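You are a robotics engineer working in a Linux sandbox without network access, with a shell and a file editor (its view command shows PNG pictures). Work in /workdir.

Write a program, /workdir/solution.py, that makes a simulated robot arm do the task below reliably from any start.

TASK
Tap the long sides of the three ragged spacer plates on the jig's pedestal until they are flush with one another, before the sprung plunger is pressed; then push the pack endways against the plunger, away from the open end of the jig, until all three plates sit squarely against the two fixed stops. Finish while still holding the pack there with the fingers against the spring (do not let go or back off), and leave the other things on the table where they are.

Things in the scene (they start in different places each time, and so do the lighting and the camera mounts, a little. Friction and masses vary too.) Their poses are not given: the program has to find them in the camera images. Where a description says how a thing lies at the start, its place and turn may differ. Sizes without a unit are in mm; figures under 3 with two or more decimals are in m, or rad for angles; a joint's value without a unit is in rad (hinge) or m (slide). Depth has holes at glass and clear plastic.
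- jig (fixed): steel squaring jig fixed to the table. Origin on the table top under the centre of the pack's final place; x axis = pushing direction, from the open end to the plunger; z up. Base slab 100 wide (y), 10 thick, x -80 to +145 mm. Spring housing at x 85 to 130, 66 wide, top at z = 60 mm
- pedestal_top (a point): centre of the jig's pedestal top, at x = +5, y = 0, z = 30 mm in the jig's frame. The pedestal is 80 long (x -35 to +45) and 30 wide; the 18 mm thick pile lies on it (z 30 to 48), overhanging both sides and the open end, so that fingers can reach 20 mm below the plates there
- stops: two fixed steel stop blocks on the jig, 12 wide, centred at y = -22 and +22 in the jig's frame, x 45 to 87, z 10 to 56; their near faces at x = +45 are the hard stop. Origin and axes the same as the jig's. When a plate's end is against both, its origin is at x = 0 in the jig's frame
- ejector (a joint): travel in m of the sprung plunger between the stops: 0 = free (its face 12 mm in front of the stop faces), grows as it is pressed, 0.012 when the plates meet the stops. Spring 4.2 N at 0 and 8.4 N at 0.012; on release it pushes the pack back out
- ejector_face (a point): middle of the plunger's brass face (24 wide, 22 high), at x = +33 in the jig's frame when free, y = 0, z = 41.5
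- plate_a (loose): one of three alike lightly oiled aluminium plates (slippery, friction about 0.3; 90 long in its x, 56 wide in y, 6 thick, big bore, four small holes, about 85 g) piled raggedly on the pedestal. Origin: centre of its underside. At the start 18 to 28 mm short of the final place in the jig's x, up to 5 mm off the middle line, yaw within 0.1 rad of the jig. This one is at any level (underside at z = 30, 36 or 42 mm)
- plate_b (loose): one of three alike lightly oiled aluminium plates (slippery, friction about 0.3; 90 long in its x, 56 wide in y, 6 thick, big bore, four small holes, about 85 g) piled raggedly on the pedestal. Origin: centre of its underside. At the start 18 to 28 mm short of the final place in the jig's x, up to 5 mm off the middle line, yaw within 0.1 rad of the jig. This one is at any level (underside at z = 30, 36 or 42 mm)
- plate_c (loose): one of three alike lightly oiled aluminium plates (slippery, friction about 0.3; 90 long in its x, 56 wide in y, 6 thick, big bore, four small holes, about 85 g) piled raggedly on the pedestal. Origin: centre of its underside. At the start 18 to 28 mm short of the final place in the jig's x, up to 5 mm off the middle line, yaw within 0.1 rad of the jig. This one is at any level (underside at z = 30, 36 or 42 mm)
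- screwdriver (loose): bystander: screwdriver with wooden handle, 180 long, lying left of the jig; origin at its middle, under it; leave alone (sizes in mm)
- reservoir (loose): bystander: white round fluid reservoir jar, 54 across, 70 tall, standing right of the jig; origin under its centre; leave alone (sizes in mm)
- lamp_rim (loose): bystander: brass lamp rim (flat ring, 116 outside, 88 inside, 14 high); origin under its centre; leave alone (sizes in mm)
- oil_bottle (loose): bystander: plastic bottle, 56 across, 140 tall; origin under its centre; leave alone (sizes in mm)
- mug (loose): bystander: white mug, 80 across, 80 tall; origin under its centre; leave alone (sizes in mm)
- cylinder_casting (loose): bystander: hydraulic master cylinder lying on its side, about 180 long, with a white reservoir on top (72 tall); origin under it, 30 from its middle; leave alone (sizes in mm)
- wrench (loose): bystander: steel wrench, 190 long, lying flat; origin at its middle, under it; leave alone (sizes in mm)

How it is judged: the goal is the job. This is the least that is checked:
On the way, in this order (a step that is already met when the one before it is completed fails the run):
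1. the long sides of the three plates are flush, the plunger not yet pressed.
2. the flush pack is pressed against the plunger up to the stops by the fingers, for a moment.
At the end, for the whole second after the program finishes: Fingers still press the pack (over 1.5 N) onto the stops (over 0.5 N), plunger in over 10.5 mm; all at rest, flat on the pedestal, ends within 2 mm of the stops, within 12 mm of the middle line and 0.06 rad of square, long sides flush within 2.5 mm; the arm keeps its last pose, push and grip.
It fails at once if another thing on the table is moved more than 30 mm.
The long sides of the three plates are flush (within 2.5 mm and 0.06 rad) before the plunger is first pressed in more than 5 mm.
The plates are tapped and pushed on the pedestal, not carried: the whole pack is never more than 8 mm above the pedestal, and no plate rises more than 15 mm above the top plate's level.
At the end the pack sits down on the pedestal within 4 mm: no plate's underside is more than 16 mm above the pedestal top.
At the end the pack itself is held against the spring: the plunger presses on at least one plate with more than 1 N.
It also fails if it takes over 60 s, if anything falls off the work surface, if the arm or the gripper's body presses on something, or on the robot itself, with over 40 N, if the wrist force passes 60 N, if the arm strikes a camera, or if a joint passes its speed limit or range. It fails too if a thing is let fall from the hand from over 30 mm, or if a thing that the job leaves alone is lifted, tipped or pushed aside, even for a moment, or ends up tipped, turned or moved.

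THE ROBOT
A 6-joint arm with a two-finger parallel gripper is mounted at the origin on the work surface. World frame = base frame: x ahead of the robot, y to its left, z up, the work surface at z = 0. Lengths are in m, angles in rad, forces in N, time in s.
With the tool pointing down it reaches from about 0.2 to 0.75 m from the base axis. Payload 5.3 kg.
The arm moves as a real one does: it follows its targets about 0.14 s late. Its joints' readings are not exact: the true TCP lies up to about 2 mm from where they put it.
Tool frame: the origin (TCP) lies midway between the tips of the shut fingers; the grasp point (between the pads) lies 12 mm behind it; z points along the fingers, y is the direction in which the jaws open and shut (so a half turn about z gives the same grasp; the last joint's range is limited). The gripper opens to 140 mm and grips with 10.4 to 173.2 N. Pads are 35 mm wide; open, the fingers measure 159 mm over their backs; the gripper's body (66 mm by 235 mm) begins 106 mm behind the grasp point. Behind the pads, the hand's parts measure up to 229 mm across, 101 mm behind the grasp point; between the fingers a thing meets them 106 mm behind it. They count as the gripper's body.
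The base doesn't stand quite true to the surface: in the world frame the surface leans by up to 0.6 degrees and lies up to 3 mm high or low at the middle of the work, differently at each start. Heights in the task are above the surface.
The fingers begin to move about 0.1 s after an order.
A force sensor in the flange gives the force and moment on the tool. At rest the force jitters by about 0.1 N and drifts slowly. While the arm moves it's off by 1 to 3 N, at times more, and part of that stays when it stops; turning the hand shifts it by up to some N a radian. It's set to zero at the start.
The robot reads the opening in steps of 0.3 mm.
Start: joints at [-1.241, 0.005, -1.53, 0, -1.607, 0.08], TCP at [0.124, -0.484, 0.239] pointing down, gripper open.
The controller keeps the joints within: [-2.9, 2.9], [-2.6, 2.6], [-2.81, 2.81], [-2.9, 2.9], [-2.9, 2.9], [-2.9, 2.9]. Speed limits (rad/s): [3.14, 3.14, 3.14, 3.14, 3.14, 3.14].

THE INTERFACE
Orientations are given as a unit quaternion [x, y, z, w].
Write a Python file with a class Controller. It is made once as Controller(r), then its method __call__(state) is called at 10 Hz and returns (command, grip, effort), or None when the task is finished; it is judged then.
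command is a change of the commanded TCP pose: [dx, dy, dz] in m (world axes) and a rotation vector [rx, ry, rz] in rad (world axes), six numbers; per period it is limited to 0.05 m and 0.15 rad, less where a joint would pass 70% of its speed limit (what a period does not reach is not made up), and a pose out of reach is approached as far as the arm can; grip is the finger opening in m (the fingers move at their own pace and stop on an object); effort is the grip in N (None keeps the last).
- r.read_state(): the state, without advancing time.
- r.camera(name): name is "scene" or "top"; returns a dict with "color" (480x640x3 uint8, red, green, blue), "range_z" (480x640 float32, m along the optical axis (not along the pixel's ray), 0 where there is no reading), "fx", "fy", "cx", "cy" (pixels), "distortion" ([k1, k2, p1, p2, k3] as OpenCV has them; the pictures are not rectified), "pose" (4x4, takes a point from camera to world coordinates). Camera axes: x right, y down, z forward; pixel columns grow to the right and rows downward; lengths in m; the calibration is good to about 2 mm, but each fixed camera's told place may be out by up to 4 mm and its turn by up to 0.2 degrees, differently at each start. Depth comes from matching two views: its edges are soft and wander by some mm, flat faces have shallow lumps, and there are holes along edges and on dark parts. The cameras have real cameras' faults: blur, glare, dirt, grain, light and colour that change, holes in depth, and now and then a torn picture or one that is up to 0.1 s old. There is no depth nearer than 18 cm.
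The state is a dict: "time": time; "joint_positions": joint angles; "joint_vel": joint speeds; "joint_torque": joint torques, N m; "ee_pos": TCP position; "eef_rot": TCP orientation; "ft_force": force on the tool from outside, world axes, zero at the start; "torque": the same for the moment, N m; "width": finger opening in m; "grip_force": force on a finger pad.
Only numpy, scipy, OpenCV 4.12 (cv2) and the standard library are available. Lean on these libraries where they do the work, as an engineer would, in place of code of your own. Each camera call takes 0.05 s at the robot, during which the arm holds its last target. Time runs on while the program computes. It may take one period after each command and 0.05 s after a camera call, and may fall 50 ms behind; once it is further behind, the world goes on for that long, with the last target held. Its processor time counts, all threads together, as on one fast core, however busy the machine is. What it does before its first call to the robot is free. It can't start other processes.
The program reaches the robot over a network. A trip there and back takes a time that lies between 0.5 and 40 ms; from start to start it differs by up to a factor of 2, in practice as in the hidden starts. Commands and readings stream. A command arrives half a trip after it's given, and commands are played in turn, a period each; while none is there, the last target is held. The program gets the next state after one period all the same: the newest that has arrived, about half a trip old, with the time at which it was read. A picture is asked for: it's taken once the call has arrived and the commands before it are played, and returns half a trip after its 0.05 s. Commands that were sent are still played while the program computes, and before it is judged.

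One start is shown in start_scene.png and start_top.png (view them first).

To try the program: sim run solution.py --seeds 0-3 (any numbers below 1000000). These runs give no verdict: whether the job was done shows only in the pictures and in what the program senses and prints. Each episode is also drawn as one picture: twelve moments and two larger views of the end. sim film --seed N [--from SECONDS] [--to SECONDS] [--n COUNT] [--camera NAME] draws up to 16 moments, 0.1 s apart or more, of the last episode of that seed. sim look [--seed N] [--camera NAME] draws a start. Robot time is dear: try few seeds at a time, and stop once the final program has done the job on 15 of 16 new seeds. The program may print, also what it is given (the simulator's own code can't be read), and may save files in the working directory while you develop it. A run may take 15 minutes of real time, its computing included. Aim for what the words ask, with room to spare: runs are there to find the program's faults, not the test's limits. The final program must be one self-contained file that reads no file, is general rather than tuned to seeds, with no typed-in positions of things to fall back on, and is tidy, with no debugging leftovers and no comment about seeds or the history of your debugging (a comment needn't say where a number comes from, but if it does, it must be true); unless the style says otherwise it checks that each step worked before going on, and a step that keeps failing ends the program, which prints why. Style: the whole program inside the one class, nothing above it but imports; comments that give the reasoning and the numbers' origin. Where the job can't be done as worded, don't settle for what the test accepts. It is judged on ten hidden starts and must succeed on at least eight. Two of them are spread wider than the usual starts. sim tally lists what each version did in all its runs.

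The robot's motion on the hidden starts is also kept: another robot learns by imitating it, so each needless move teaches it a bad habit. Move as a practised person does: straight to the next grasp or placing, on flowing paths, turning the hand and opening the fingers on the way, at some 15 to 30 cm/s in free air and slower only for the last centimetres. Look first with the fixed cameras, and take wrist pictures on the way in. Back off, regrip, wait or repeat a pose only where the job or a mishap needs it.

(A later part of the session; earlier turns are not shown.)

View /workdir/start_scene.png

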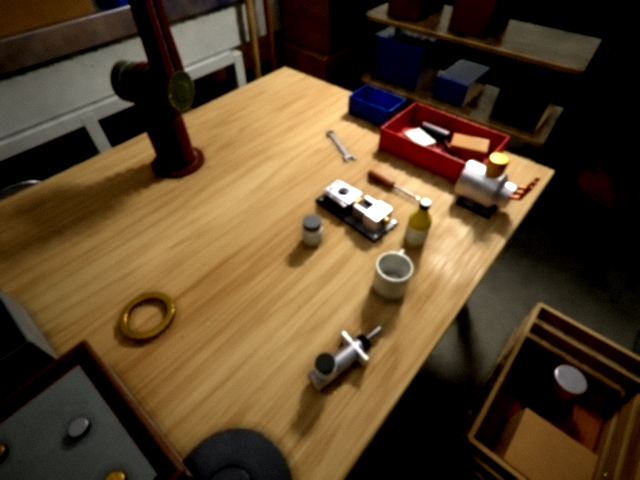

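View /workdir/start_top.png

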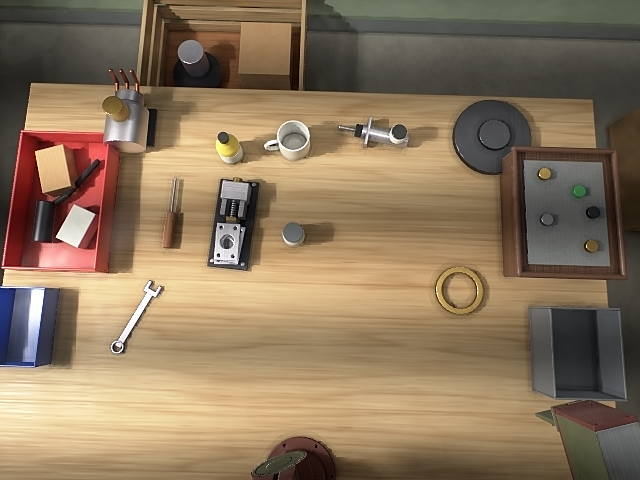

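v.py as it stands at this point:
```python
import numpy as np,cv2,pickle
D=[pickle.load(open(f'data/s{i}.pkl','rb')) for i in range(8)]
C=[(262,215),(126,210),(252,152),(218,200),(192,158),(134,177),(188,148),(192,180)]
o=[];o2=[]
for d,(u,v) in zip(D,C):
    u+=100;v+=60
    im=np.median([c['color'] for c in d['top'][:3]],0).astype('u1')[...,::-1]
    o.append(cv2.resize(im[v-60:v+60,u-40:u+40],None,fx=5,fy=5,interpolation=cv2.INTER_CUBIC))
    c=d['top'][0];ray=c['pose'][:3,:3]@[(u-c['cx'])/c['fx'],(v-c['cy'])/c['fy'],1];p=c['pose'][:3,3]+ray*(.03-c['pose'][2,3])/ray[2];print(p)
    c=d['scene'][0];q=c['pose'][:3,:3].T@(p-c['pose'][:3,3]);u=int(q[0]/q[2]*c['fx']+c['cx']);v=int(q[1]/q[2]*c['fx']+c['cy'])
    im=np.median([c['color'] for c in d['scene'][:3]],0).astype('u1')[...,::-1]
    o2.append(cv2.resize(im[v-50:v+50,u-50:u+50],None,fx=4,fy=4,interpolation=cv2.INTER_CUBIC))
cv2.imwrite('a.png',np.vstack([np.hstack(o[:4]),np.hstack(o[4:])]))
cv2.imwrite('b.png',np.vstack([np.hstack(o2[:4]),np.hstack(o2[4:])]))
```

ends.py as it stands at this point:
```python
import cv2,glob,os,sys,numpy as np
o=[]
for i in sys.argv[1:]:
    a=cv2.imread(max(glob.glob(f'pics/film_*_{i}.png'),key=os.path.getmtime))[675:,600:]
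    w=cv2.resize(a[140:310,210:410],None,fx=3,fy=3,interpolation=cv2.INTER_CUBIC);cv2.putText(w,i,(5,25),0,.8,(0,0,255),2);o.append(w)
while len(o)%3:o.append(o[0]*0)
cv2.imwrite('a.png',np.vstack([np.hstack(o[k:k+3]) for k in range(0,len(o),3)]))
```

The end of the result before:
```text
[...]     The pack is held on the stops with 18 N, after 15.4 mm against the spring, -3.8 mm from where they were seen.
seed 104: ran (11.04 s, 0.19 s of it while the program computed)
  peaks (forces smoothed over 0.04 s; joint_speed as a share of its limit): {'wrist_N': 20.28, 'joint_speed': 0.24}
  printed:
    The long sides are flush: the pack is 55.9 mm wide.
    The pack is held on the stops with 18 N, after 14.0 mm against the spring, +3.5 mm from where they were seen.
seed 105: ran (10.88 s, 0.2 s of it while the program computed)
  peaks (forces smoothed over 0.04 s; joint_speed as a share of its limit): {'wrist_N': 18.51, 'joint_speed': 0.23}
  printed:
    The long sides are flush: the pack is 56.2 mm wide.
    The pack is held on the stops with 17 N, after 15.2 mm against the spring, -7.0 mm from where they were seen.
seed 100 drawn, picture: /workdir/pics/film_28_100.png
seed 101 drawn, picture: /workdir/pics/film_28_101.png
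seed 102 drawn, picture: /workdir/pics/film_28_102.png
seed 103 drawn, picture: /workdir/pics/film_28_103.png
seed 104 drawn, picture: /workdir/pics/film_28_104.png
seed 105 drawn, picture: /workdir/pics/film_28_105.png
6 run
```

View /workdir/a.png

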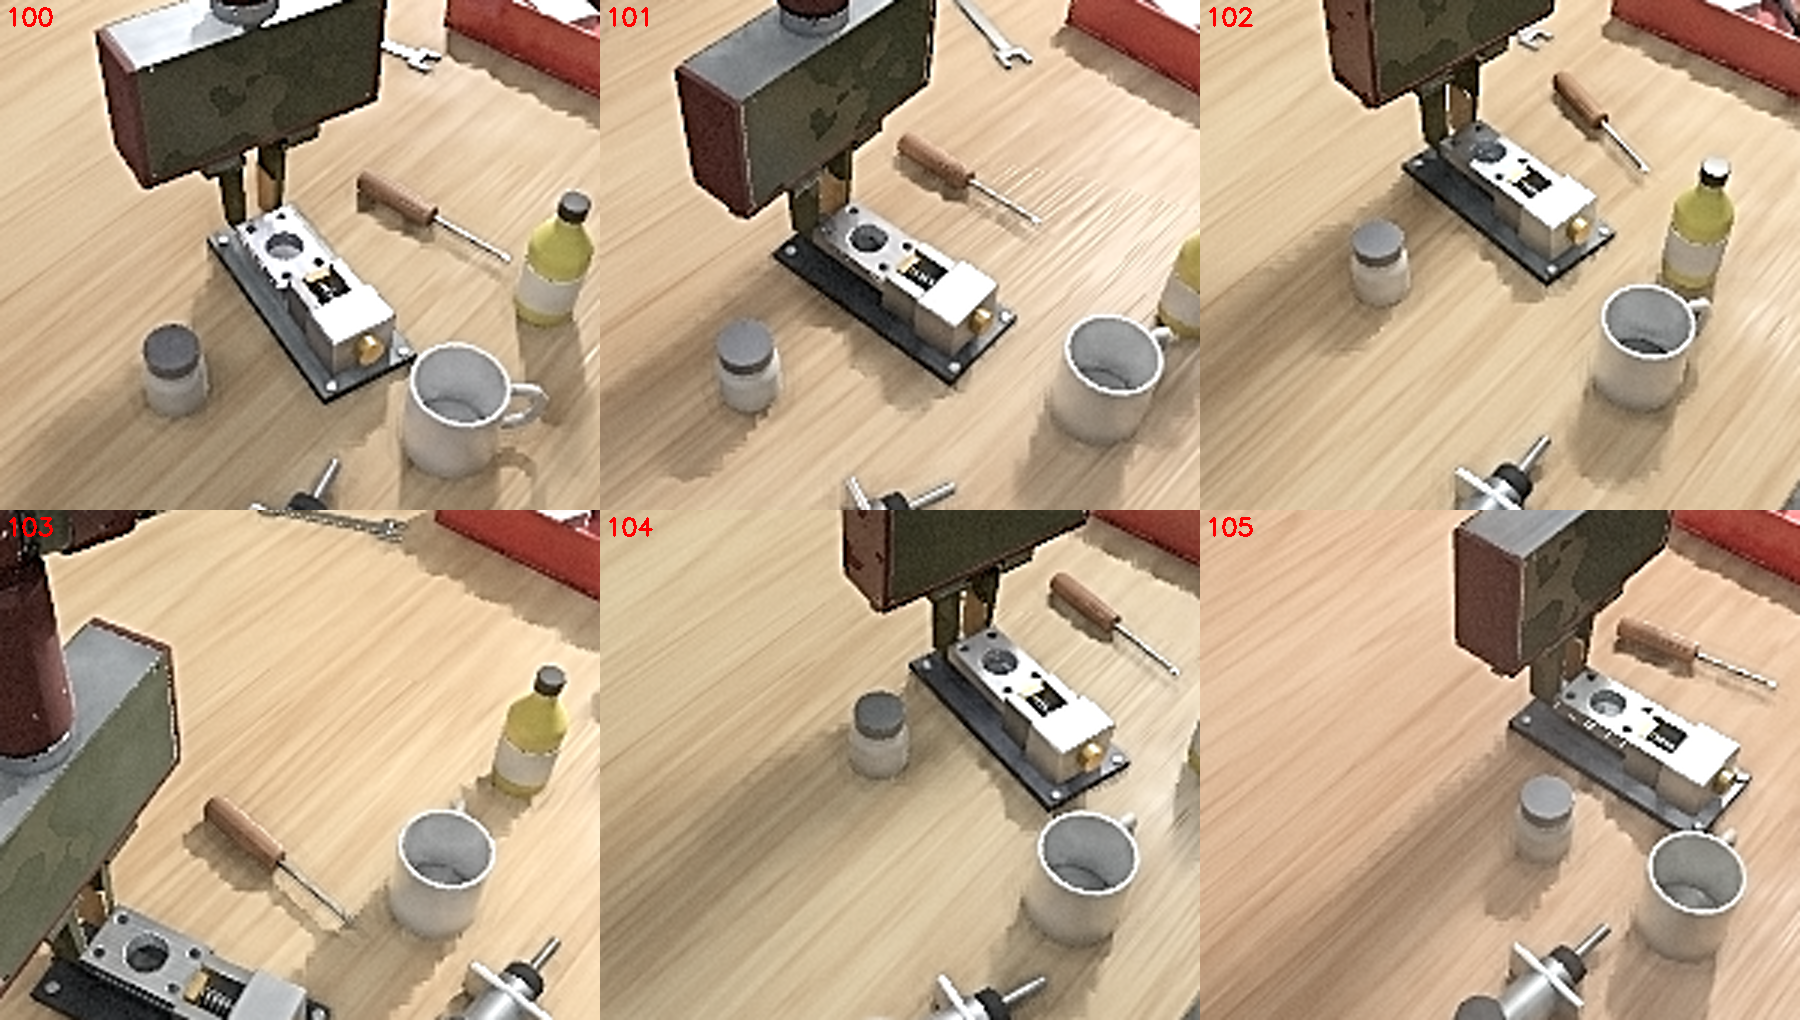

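```bash
cd /workdir; cat > stress.py <<'E'
import pickle,numpy as np,itertools,cv2,copy
from scipy.spatial.transform import Rotation
from solution import Controller
class R:
    def __init__(s,d):s.d=d;s.it={k:itertools.cycle(d[k]) for k in('top','scene')}
    def read_state(s):return s.d['st']
    def camera(s,n):return next(s.it[n])
g=np.random.default_rng(0);E=[]
for i in range(8):
    d0=pickle.load(open(f'data/s{i}.pkl','rb'));c0=Controller(R(d0));c0.find_jig()
    for k in range(6):
        d=copy.deepcopy(d0);a=g.uniform(-.6,.6);sh=g.uniform(-.07,.07,2)
        T=np.eye(4);T[:3,:3]=Rotation.from_euler('z',a).as_matrix();T[:2,3]=c0.jig[:2]+sh-T[:2,:2]@c0.jig[:2]
        t=d['top'][0];q=(c0.to_world([g.uniform(-.06,.12),g.uniform(-.04,.04),.05])-t['pose'][:3,3])@t['pose'][:3,:3];u,v=q[:2]/q[2]*t['fx']+[t['cx'],t['cy']]
        V,U=np.mgrid[:480,:640];r=np.hypot(U-u,V-v);gain=g.choice([.25,.6,1,1.8]);bl=g.uniform(.3,1.5)
        for n in('top','scene'):
            for s in d[n]:
                s['pose']=T@s['pose']
                if n=='top':
                    s['range_z']=np.where(r<12,0,s['range_z'])
                    s['color']=np.clip(cv2.GaussianBlur(s['color'],(0,0),bl)*gain+90*np.exp(-(r/25)**2)[...,None]+g.normal(0,6,(480,640,3)),0,255).astype('u1')
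        c=Controller(R(d))
        try:c.find_jig()
        except Exception as e:print(i,k,gain,bl,e);continue
        e=c.jig-c0.jig-[*sh,a];e[2]=(e[2]+np.pi)%(2*np.pi)-np.pi;E.append(e)
print(len(E),abs(np.array(E)).max(0))
E
python3 stress.py; sed -n 1,260p solution.py
```

```text
0 2 0.25 1.468516112011042 the jig was not found (best shape is 7 mm off, 41% of its outline seen)
47 [0.00156016 0.00117583 0.00459303]
import cv2
import numpy as np
from scipy.ndimage import map_coordinates
from scipy.optimize import least_squares
from scipy.spatial.transform import Rotation


class Controller:
    """Squares three plates between the jaws, then pushes them onto the stops.

    The hand comes down astride the pile, on the jig's middle line, and closes
    lightly, which brings the long sides flush. The plates' ends are still up
    to 10 mm apart then, and a gripped pack would keep them so. The fingers
    therefore slide off the open end, narrow to a fork and push on the ends of
    all three plates, until the wrist feels the stops behind the spring.

    The job is one generator that yields a command per period. Units are m,
    rad, N and s; places are in the jig's frame unless they are called world.
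    """

    class Failure(Exception):
        """A step did not work; the message says why."""

    PERIOD = 0.1

    # The jig from above, as (x from, x to, y from, y to, top), after the task's
    # description. Later boxes cover earlier ones.
    SLAB = (-0.080, 0.145, -0.050, 0.050, 0.010)
    BOXES = (SLAB,
             (-0.068, 0.022, -0.030, 0.030, 0.048),   # pile at its mean start
             (0.033, 0.085, -0.012, 0.012, 0.052),    # plunger
             (0.045, 0.087, 0.016, 0.028, 0.056),     # left stop
             (0.045, 0.087, -0.028, -0.016, 0.056),   # right stop
             (0.085, 0.130, -0.033, 0.033, 0.060))    # spring housing
    PLATE_LENGTH = 0.090
    PLATE_WIDTH = 0.056
    PILE_X = -0.023          # the plates start 18 to 28 mm short of x = 0
    HINDMOST_X = -0.028
    PLUNGER_TRAVEL = 0.012
    PAD_WIDTH = 0.035

    # The height map covers the arm's reach ahead of the base; a cell is about
    # two pixels of the top camera.
    CELL = 0.005
    MAP_X = np.arange(0.10, 0.95, CELL)
    MAP_Y = np.arange(-0.55, 0.55, CELL)

    # A place seen by the camera can be out by about 10 mm: 4 mm of mounting,
    # 0.2 degrees over 1.2 m, and the arm's own 2 mm.
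    SLACK = 0.010
    # The tips reach 7 mm below the lowest plate. That leaves 13 mm over the slab
    # for its bolt heads and for the arm's dip of up to 5 mm as it draws back.
    TIP_Z = 0.023
    TAP_Z = 0.027            # the tap begins here and wipes down to TIP_Z
    TRAVEL_Z = 0.125         # well over the 70 mm jar beside the jig
    # A plate's corner lies up to 28 + 5 + 4.5 mm off the middle line; add SLACK.
    OPEN_ASTRIDE = 0.100
    OPEN_CLEAR = 0.070       # 7 mm a side off the squared pack
    OPEN_FORK = 0.028        # both 10 mm thick fingers bear on the 56 mm end
    EFFORT = 12.0            # near the gripper's least: a plate slides at under 1 N
    # Where the TCP is when the pads' edges hold the pack on the stops.
    SEATED_X = -(PLATE_LENGTH + PAD_WIDTH) / 2
    # The spring starts at 4.2 N, so under 3 N the plunger has not been reached.
    FREE_FORCE = 3.0
    # Only the stops can give more than the spring's 8.4 N, 1 N of friction and
    # 3 N of sensor error.
    SEATED_FORCE = 14.0

    def __init__(self, r):
        self.robot = r
        self.state = r.read_state()
        # Commands are changes, so the commanded world pose is kept here.
        self.position = np.array(self.state["ee_pos"], float)
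        self.rotation = Rotation.from_quat(self.state["eef_rot"])
        self.opening = self.state["width"]
        self.jig = None      # world x, y and yaw
        self.table_z = 0.0   # world height of the table under the jig
        self.job = self.run()

    def __call__(self, state):
        self.state = state
        try:
            return next(self.job, None)
        except self.Failure as why:
            print(f"Stopped: {why}")
            return None

    # ------------------------------------------------------------ the job

    def run(self):
        self.find_jig()
        yield from self.straddle_pile()
        yield from self.square_sides()
        yield from self.get_behind_pack()
        yield from self.push_home()

    def straddle_pile(self):
        """One sweep to the pile and down, a finger either side of it."""
        x, y, yaw = self.jig
        # Of the two like grasps, the one nearer the arm's bearing keeps the last
        # joint in the middle of its range.
        bearing = np.arctan2(y, x)
        yaw = bearing + (yaw - bearing + np.pi / 2) % np.pi - np.pi / 2
        yield from self.move([[self.PILE_X, 0, self.TRAVEL_Z], [self.PILE_X, 0, self.TAP_Z]],
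                             Rotation.from_euler("xz", [np.pi, yaw]), self.OPEN_ASTRIDE)
        # The last 8 mm are done long before the closing jaws reach a plate.
        if not (yield from self.wait_until(lambda: self.distance_to_go() < 0.008)):
            raise self.Failure("the fingers did not get down beside the pile")

    def square_sides(self):
        """Taps both long sides at once; the opening then gauges how flush they are."""
        for attempt in range(3):
            if attempt:
                yield from self.move([[self.PILE_X, 0, self.TAP_Z]])
            # At 30 mm/s a finger, a struck plate coasts less than a millimetre.
            while self.opening > self.PLATE_WIDTH - 0.006:
                self.opening -= 0.006
                yield self.command()
            # Friction can wedge a skewed plate between opposite edges of the pads,
            # and squeezing harder does not free it. Wiping down the sides spends
            # that friction, so the plate turns square, and it keeps the pile down.
            for z in np.linspace(self.TAP_Z, self.TIP_Z, 3)[1:]:
                yield self.command(self.to_world([self.PILE_X, 0, z]))
            yield from self.wait_until(
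                lambda: self.state["grip_force"] > self.EFFORT / 2 and self.sides_flush())
            width, flush = self.state["width"], self.sides_flush()
            yield from self.release()
            if flush:
                print(f"The long sides are flush: the pack is {width * 1000:.1f} mm wide.")
                return
        raise self.Failure(f"the jaws closed to {width * 1000:.1f} mm, not to one plate's width")

    def sides_flush(self):
        """The jaws are one plate's width apart, to two steps of their reading."""
        return abs(self.state["width"] - self.PLATE_WIDTH) < 0.0006

    def release(self):
        self.opening = self.OPEN_CLEAR
        if not (yield from self.wait_until(lambda: self.state["width"] > self.OPEN_CLEAR - 0.008)):
            raise self.Failure("the jaws did not open off the pack")

    def get_behind_pack(self):
        """Slides the fingers off the open end and narrows them behind it."""
        x = self.SEATED_X + self.HINDMOST_X - 0.002
        for _ in range(3):
            x -= self.SLACK
            yield from self.move([[x, 0, self.TIP_Z]])
            # The jaws start late and have 7 mm to go: the arm has arrived by then.
            self.opening = self.OPEN_FORK
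            if (yield from self.wait_until(lambda: self.state["width"] < self.OPEN_FORK + 0.012)):
                return
            # The jaws have caught the tail of a plate: go further back.
            yield from self.release()
        raise self.Failure("the fingers could not close behind the pack")

    def push_home(self):
        """Pushes until the stops are felt, and leaves the arm leaning on them."""
        ahead = np.array([np.cos(self.jig[2]), np.sin(self.jig[2]), 0])
        # Turning the hand has shifted the sensor's zero; nothing is touched now.
        zero = np.array(self.state["ft_force"])
        free_x = self.to_jig(self.state["ee_pos"])[0]
        firm_periods = 0
        # Half a second of firm force outlasts the arm's lag and any jolt.
        while firm_periods < 5:
            force = (zero - self.state["ft_force"]) @ ahead
            x = self.to_jig(self.state["ee_pos"])[0]
            target_x = self.to_jig(self.position)[0]
            if force < self.FREE_FORCE:
                free_x = x
            if force > self.SEATED_FORCE:
                firm_periods += 1
                yield self.command()
                continue
            if target_x > self.SEATED_X + 2 * self.SLACK:
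                raise self.Failure("the stops were not felt where they should be")
            firm_periods = 0
            # The stops lie at least the plunger's travel beyond the last free
            # place. Up to there go at 40 mm/s, then at 5 mm/s: the arm yields
            # about 1 mm to 6 N, so its lag adds only some 5 N after the halt.
            step = np.clip(free_x + self.PLUNGER_TRAVEL - target_x, 0.0005, 0.004)
            yield self.command(self.position + step * ahead)
        # The stops come after the spring's travel; anything sooner is a jam. Half
        # the travel will do, as sensor error can hide the spring's weak start.
        if x - free_x < self.PLUNGER_TRAVEL / 2 or abs(x - self.SEATED_X) > 1.5 * self.SLACK:
            raise self.Failure("the push met something hard that is not the stops")
        print(f"The pack is held on the stops with {force:.0f} N, after {(x - free_x) * 1000:.1f} mm "
              f"against the spring, {(x - self.SEATED_X) * 1000:+.1f} mm from where they were seen.")

    # ------------------------------------------------------------- motion

    def command(self, position=None, rotation=None):
        """One period's command towards a world pose; by default, stay."""
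        position = self.position if position is None else position
        rotation = self.rotation if rotation is None else rotation
        change = np.r_[position - self.position, (rotation * self.rotation.inv()).as_rotvec()]
        self.position, self.rotation = position, rotation
        return change, self.opening, self.EFFORT

    def wait_until(self, condition):
        """Stays put until the condition holds, a second at most; returns whether it does."""
        for _ in range(10):
            if condition():
                return True
            yield self.command()
        return condition()

    def distance_to_go(self):
        return np.linalg.norm(self.position - self.state["ee_pos"])

    def move(self, places, rotation=None, opening=None):
        """Flows past the places to the last, turning the hand and setting the jaws on the way."""
        corners = np.vstack([self.position, self.to_world(places)])
        path = [corners[:1]]
        u = np.linspace(0, 1, 20)[:, None]
        for before, corner, after in zip(corners, corners[1:], corners[2:]):
            # Rounding over 55 mm makes the descent plumb 22 mm above the pile.
            a, b = (0.055 * (p - corner) / np.linalg.norm(p - corner) for p in (before, after))
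            path.append(corner + (1 - u) ** 2 * a + u ** 2 * b)
        path = np.vstack(path + [corners[-1:]])
        along = np.r_[0, np.cumsum(np.linalg.norm(np.diff(path, axis=0), axis=1))]

        # Hand and jaws ease into place by 85% of the way, before the pile is near.
        s = np.linspace(0, along[-1], 400)
        shares = np.sin(np.minimum(s / (0.85 * s[-1]), 1) * np.pi / 2)
        first_rotation, first_opening = self.rotation, self.opening
        turn = np.zeros(3) if rotation is None else (rotation * first_rotation.inv()).as_rotvec()
        widening = 0.0 if opening is None else opening - first_opening

        # Up to 0.3 m/s, starting briskly (0.7 m/s2) and braking gently (0.25 m/s2);
        # the turn stays at 1.3 rad/s, under the 1.5 rad/s that a command may ask.
        middles = (s[1:] + s[:-1]) / 2
        speeds = np.minimum(0.3, np.sqrt(2 * np.minimum(0.7 * middles, 0.25 * (s[-1] - middles))))
        times = np.r_[0, np.cumsum(np.maximum(np.diff(s) / speeds,
                                              np.diff(shares) * np.linalg.norm(turn) / 1.3))]
        for t in np.linspace(0, times[-1], int(times[-1] / self.PERIOD) + 2)[1:]:
            distance, share = np.interp(t, times, s), np.interp(t, times, shares)
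            self.opening = first_opening + share * widening
            yield self.command(np.array([np.interp(distance, along, axis) for axis in path.T]),
                               Rotation.from_rotvec(share * turn) * first_rotation)

    def to_world(self, places, jig=None):
        x, y, yaw = self.jig if jig is None else jig
        return Rotation.from_euler("z", yaw).apply(places) + [x, y, self.table_z]

    def to_jig(self, world):
        x, y, yaw = self.jig
        return Rotation.from_euler("z", -yaw).apply(world - np.array([x, y, self.table_z]))

    # ------------------------------------------------------------- vision

    def find_jig(self):
        """Depth tells the jig from the other things; colour places it exactly."""
        for _ in range(4):
            # The median of three pictures drops a torn one and calms the grain.
            shots = [self.robot.camera("top") for _ in range(3)]
            clouds = self.cloud(shots), self.cloud([self.robot.camera("scene")])
            planes = [self.table_plane(points) for points in clouds]
            from_top, from_side = map(self.height_map, clouds, planes)
            # The slanting view is the poorer one; it only fills the top view's holes.
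            heights = np.nan_to_num(np.where(np.isnan(from_top), from_side, from_top))
```

```bash
cd /workdir; sim run solution.py --seeds 106-115 | grep -v drawn; sed -i 's/a\[140:310,210:410\]/a[150:330,195:410]/' ends.py; python3 ends.py 106 107 108 109 110 111; mv a.png b.png; python3 ends.py 112 113 114 115 103; sim tally
```

View /workdir/b.png

View /workdir/a.png

```text
seed 106: ran (10.2 s, 0.24 s of it while the program computed)
  peaks (forces smoothed over 0.04 s; joint_speed as a share of its limit): {'wrist_N': 18.49, 'joint_speed': 0.23}
  printed:
    The long sides are flush: the pack is 55.9 mm wide.
    The pack is held on the stops with 17 N, after 14.5 mm against the spring, -1.7 mm from where they were seen.
seed 107: ran (10.71 s, 0.19 s of it while the program computed)
  peaks (forces smoothed over 0.04 s; joint_speed as a share of its limit): {'wrist_N': 23.67, 'joint_speed': 0.26}
  printed:
    The long sides are flush: the pack is 56.2 mm wide.
    The pack is held on the stops with 19 N, after 15.6 mm against the spring, -1.6 mm from where they were seen.
seed 108: ran (10.76 s, 0.23 s of it while the program computed)
  peaks (forces smoothed over 0.04 s; joint_speed as a share of its limit): {'wrist_N': 22.28, 'joint_speed': 0.27}
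  printed:
    The long sides are flush: the pack is 55.9 mm wide.
    The pack is held on the stops with 21 N, after 15.8 mm against the spring, -0.9 mm from where they were seen.
seed 109: ran (10.38 s, 0.24 s of it while the program computed)
  peaks (forces smoothed over 0.04 s; joint_speed as a share of its limit): {'wrist_N': 19.31, 'joint_speed': 0.21}
  printed:
    The long sides are flush: the pack is 55.9 mm wide.
    The pack is held on the stops with 17 N, after 14.0 mm against the spring, +0.4 mm from where they were seen.
seed 110: ran (10.71 s, 0.25 s of it while the program computed)
  peaks (forces smoothed over 0.04 s; joint_speed as a share of its limit): {'wrist_N': 19.7, 'joint_speed': 0.21}
  printed:
    The long sides are flush: the pack is 56.6 mm wide.
    The pack is held on the stops with 17 N, after 14.6 mm against the spring, +4.2 mm from where they were seen.
seed 111: ran (10.09 s, 0.24 s of it while the program computed)
  peaks (forces smoothed over 0.04 s; joint_speed as a share of its limit): {'wrist_N': 18.82, 'joint_speed': 0.2}
  printed:
    The long sides are flush: the pack is 55.9 mm wide.
    The pack is held on the stops with 18 N, after 13.6 mm against the spring, -0.8 mm from where they were seen.
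seed 112: ran (10.12 s, 0.22 s of it while the program computed)
  peaks (forces smoothed over 0.04 s; joint_speed as a share of its limit): {'wrist_N': 20.4, 'joint_speed': 0.26}
  printed:
    The long sides are flush: the pack is 56.6 mm wide.
    The pack is held on the stops with 18 N, after 12.4 mm against the spring, -0.1 mm from where they were seen.
seed 113: ran (10.06 s, 0.26 s of it while the program computed)
  peaks (forces smoothed over 0.04 s; joint_speed as a share of its limit): {'wrist_N': 18.67, 'joint_speed': 0.2}
  printed:
    The long sides are flush: the pack is 55.9 mm wide.
    The pack is held on the stops with 17 N, after 15.2 mm against the spring, -6.2 mm from where they were seen.
seed 114: ran (9.47 s, 0.26 s of it while the program computed)
  peaks (forces smoothed over 0.04 s; joint_speed as a share of its limit): {'wrist_N': 23.6, 'joint_speed': 0.22}
  printed:
    The long sides are flush: the pack is 56.2 mm wide.
    The pack is held on the stops with 20 N, after 13.6 mm against the spring, +2.0 mm from where they were seen.
seed 115: ran (9.88 s, 0.16 s of it while the program computed)
  peaks (forces smoothed over 0.04 s; joint_speed as a share of its limit): {'wrist_N': 25.95, 'joint_speed': 0.23}
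  printed:
    The long sides are flush: the pack is 55.9 mm wide.
    The pack is held on the stops with 21 N, after 12.2 mm against the spring, -2.0 mm from where they were seen.
10 run
version 1, grab.py: 8 runs, on seeds 0-7; peak wrist force 0 N, highest fall 0 mm, largest shift of a thing to be left alone 0 mm
version 2, dbg.py: 1 runs, on seeds 0; peak wrist force 22 N, highest fall 0 mm, largest shift of a thing to be left alone 0 mm
version 3, prof.py: 1 runs, on seeds 0; peak wrist force 2 N, highest fall 0 mm, largest shift of a thing to be left alone 0 mm
version 4, dbg.py: 2 runs, on seeds 1-2; peak wrist force 27 N, highest fall 0 mm, largest shift of a thing to be left alone 0 mm
version 5, solution.py: 5 runs, on seeds 3-7; peak wrist force 23 N, highest fall 0 mm, largest shift of a thing to be left alone 0 mm
version 6, dbg.py: 3 runs, on seeds 0,3,7; peak wrist force 3 N, highest fall 0 mm, largest shift of a thing to be left alone 0 mm
version 7, dbg.py: 2 runs, on seeds 3,7; peak wrist force 12 N, highest fall 0 mm, largest shift of a thing to be left alone 0 mm
version 8, solution.py as it stands: 16 runs, on seeds 100-115; peak wrist force 26 N, highest fall 0 mm, largest shift of a thing to be left alone 0 mm
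```

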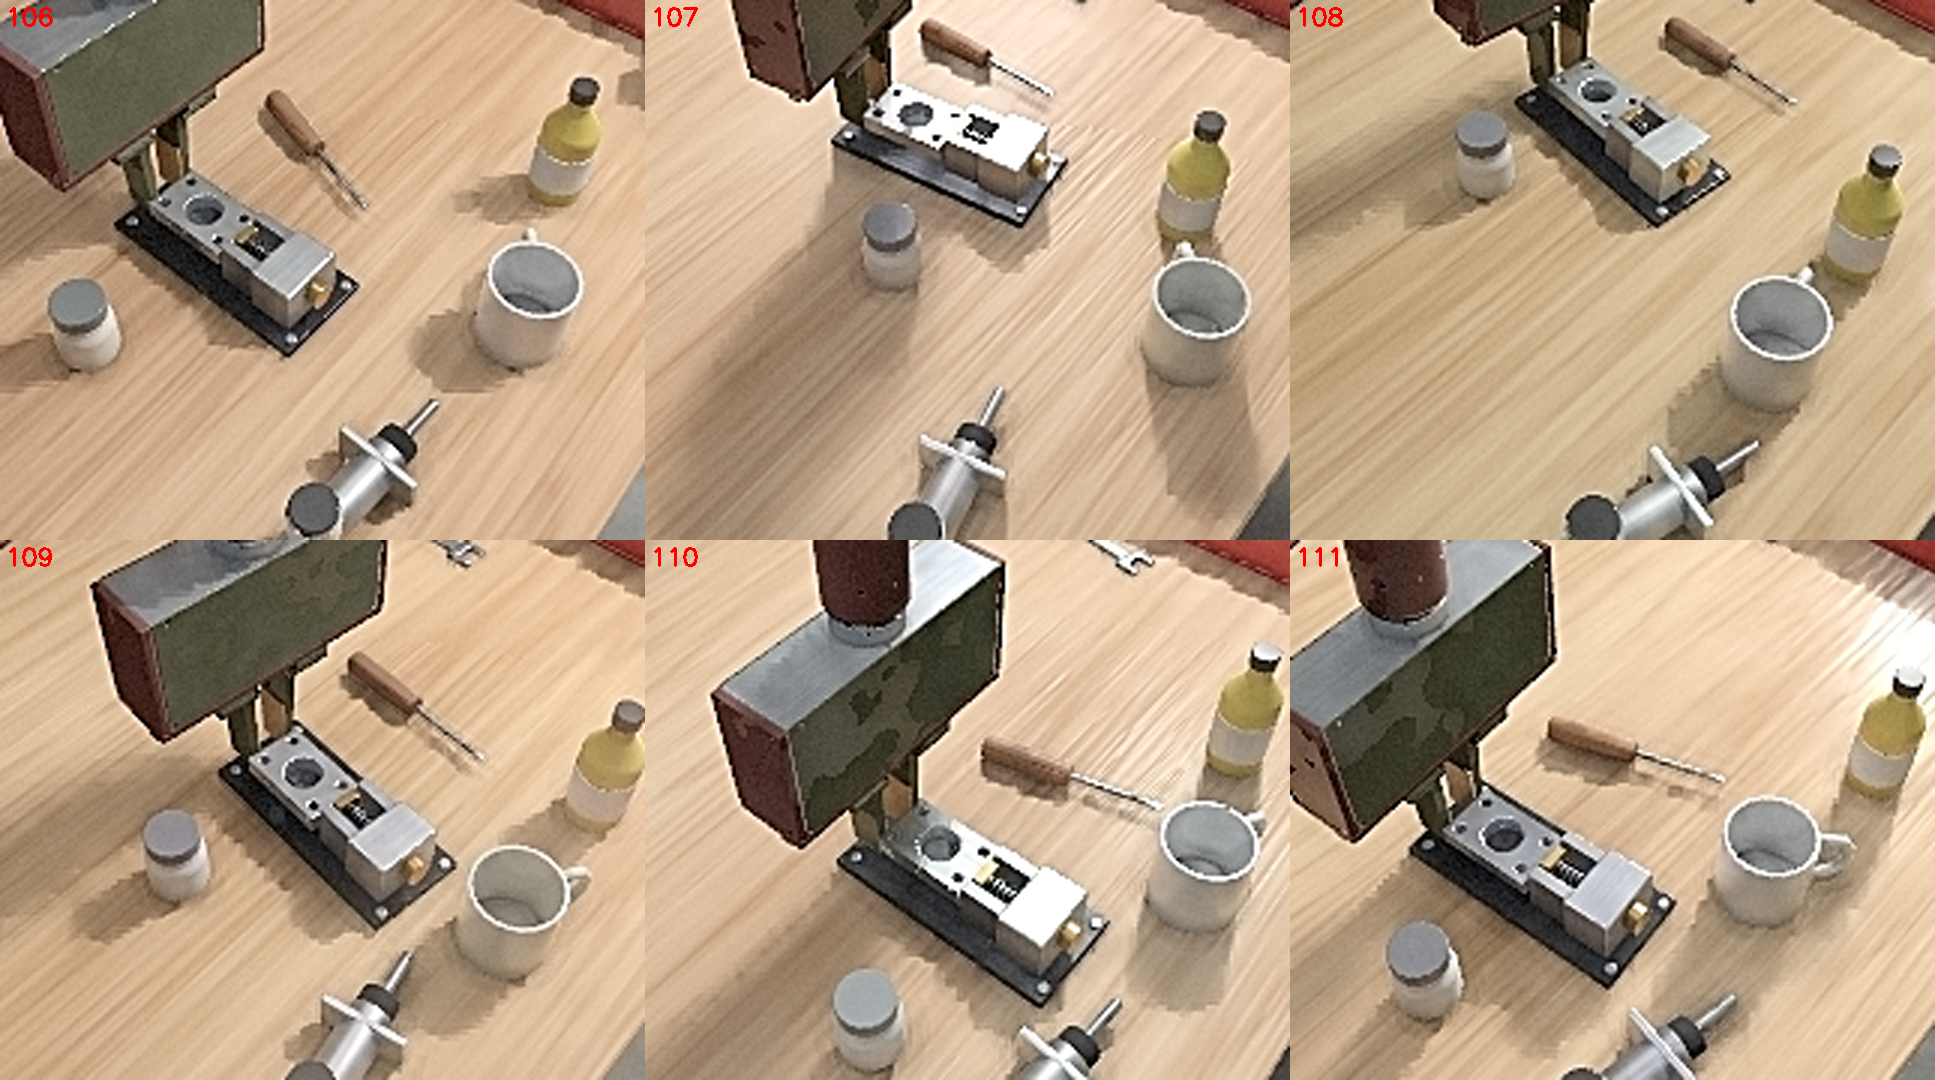

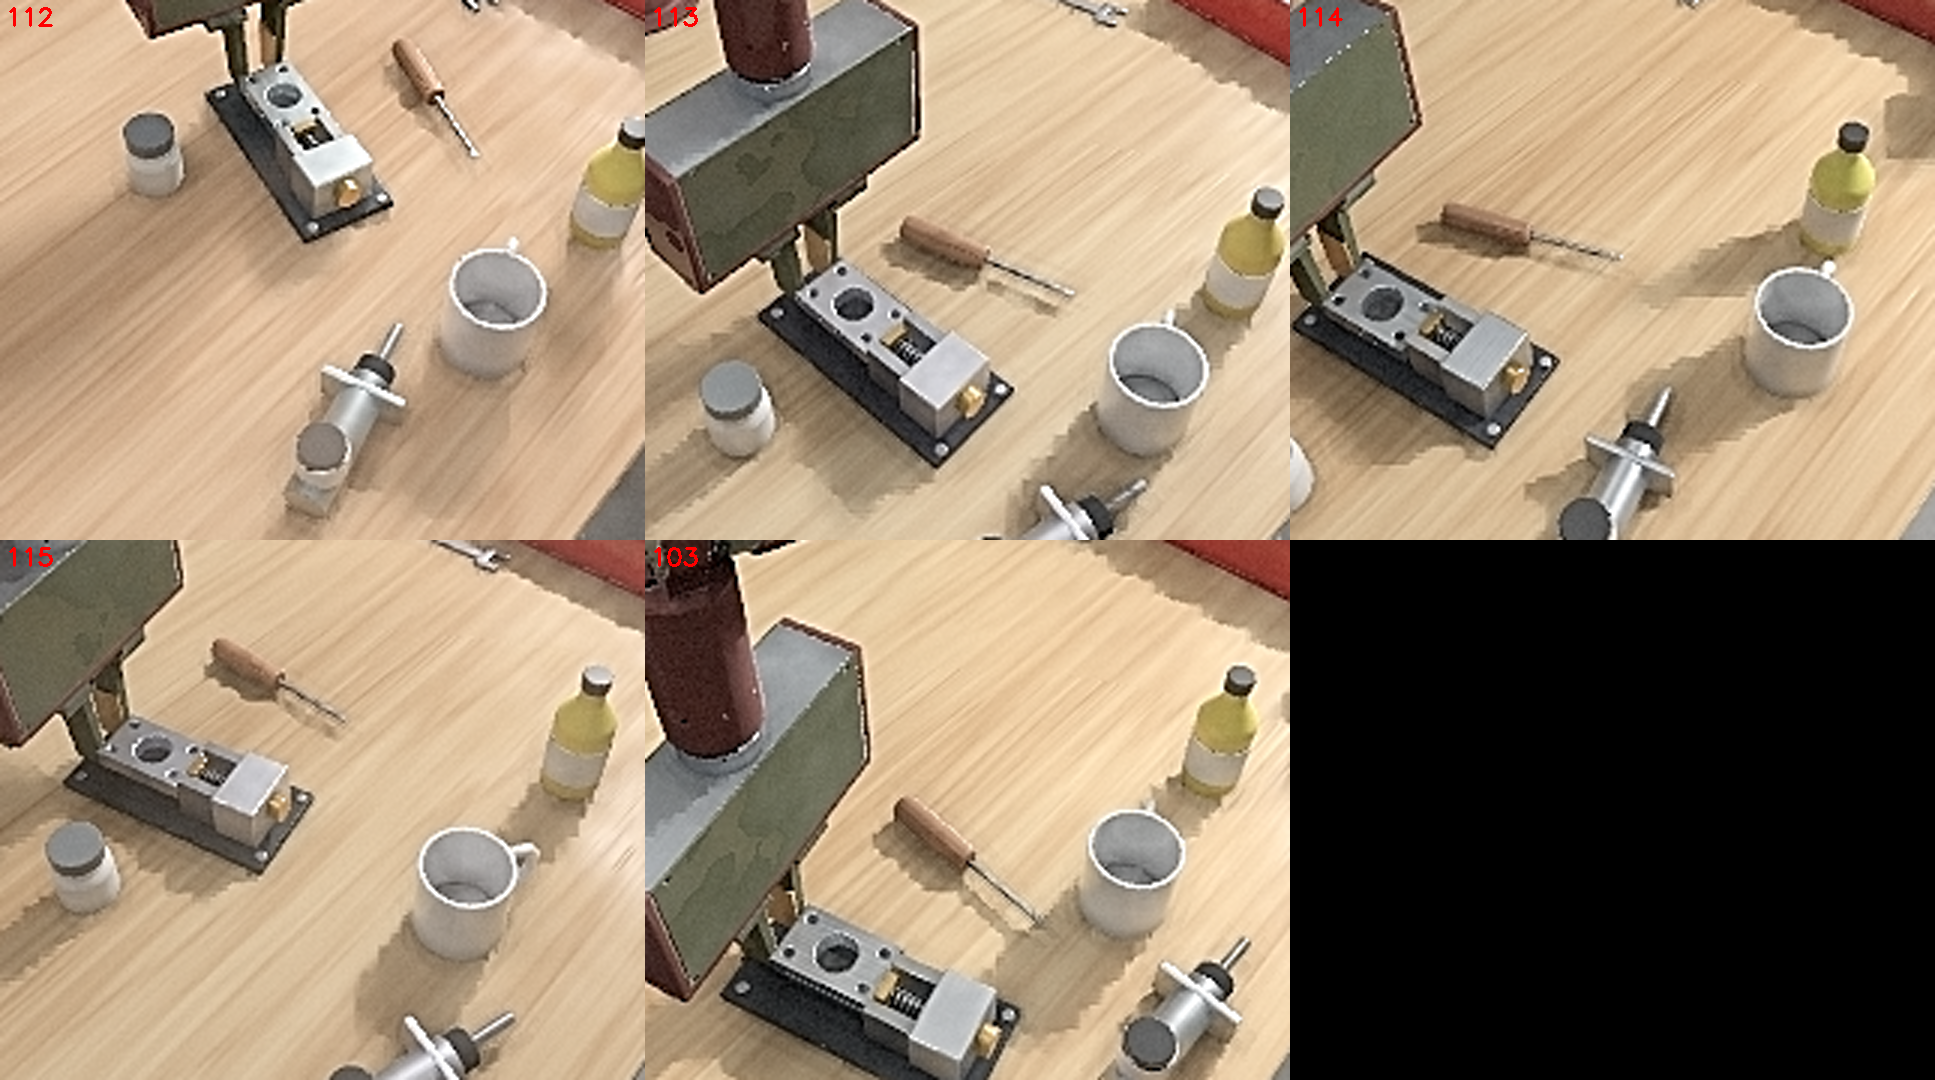

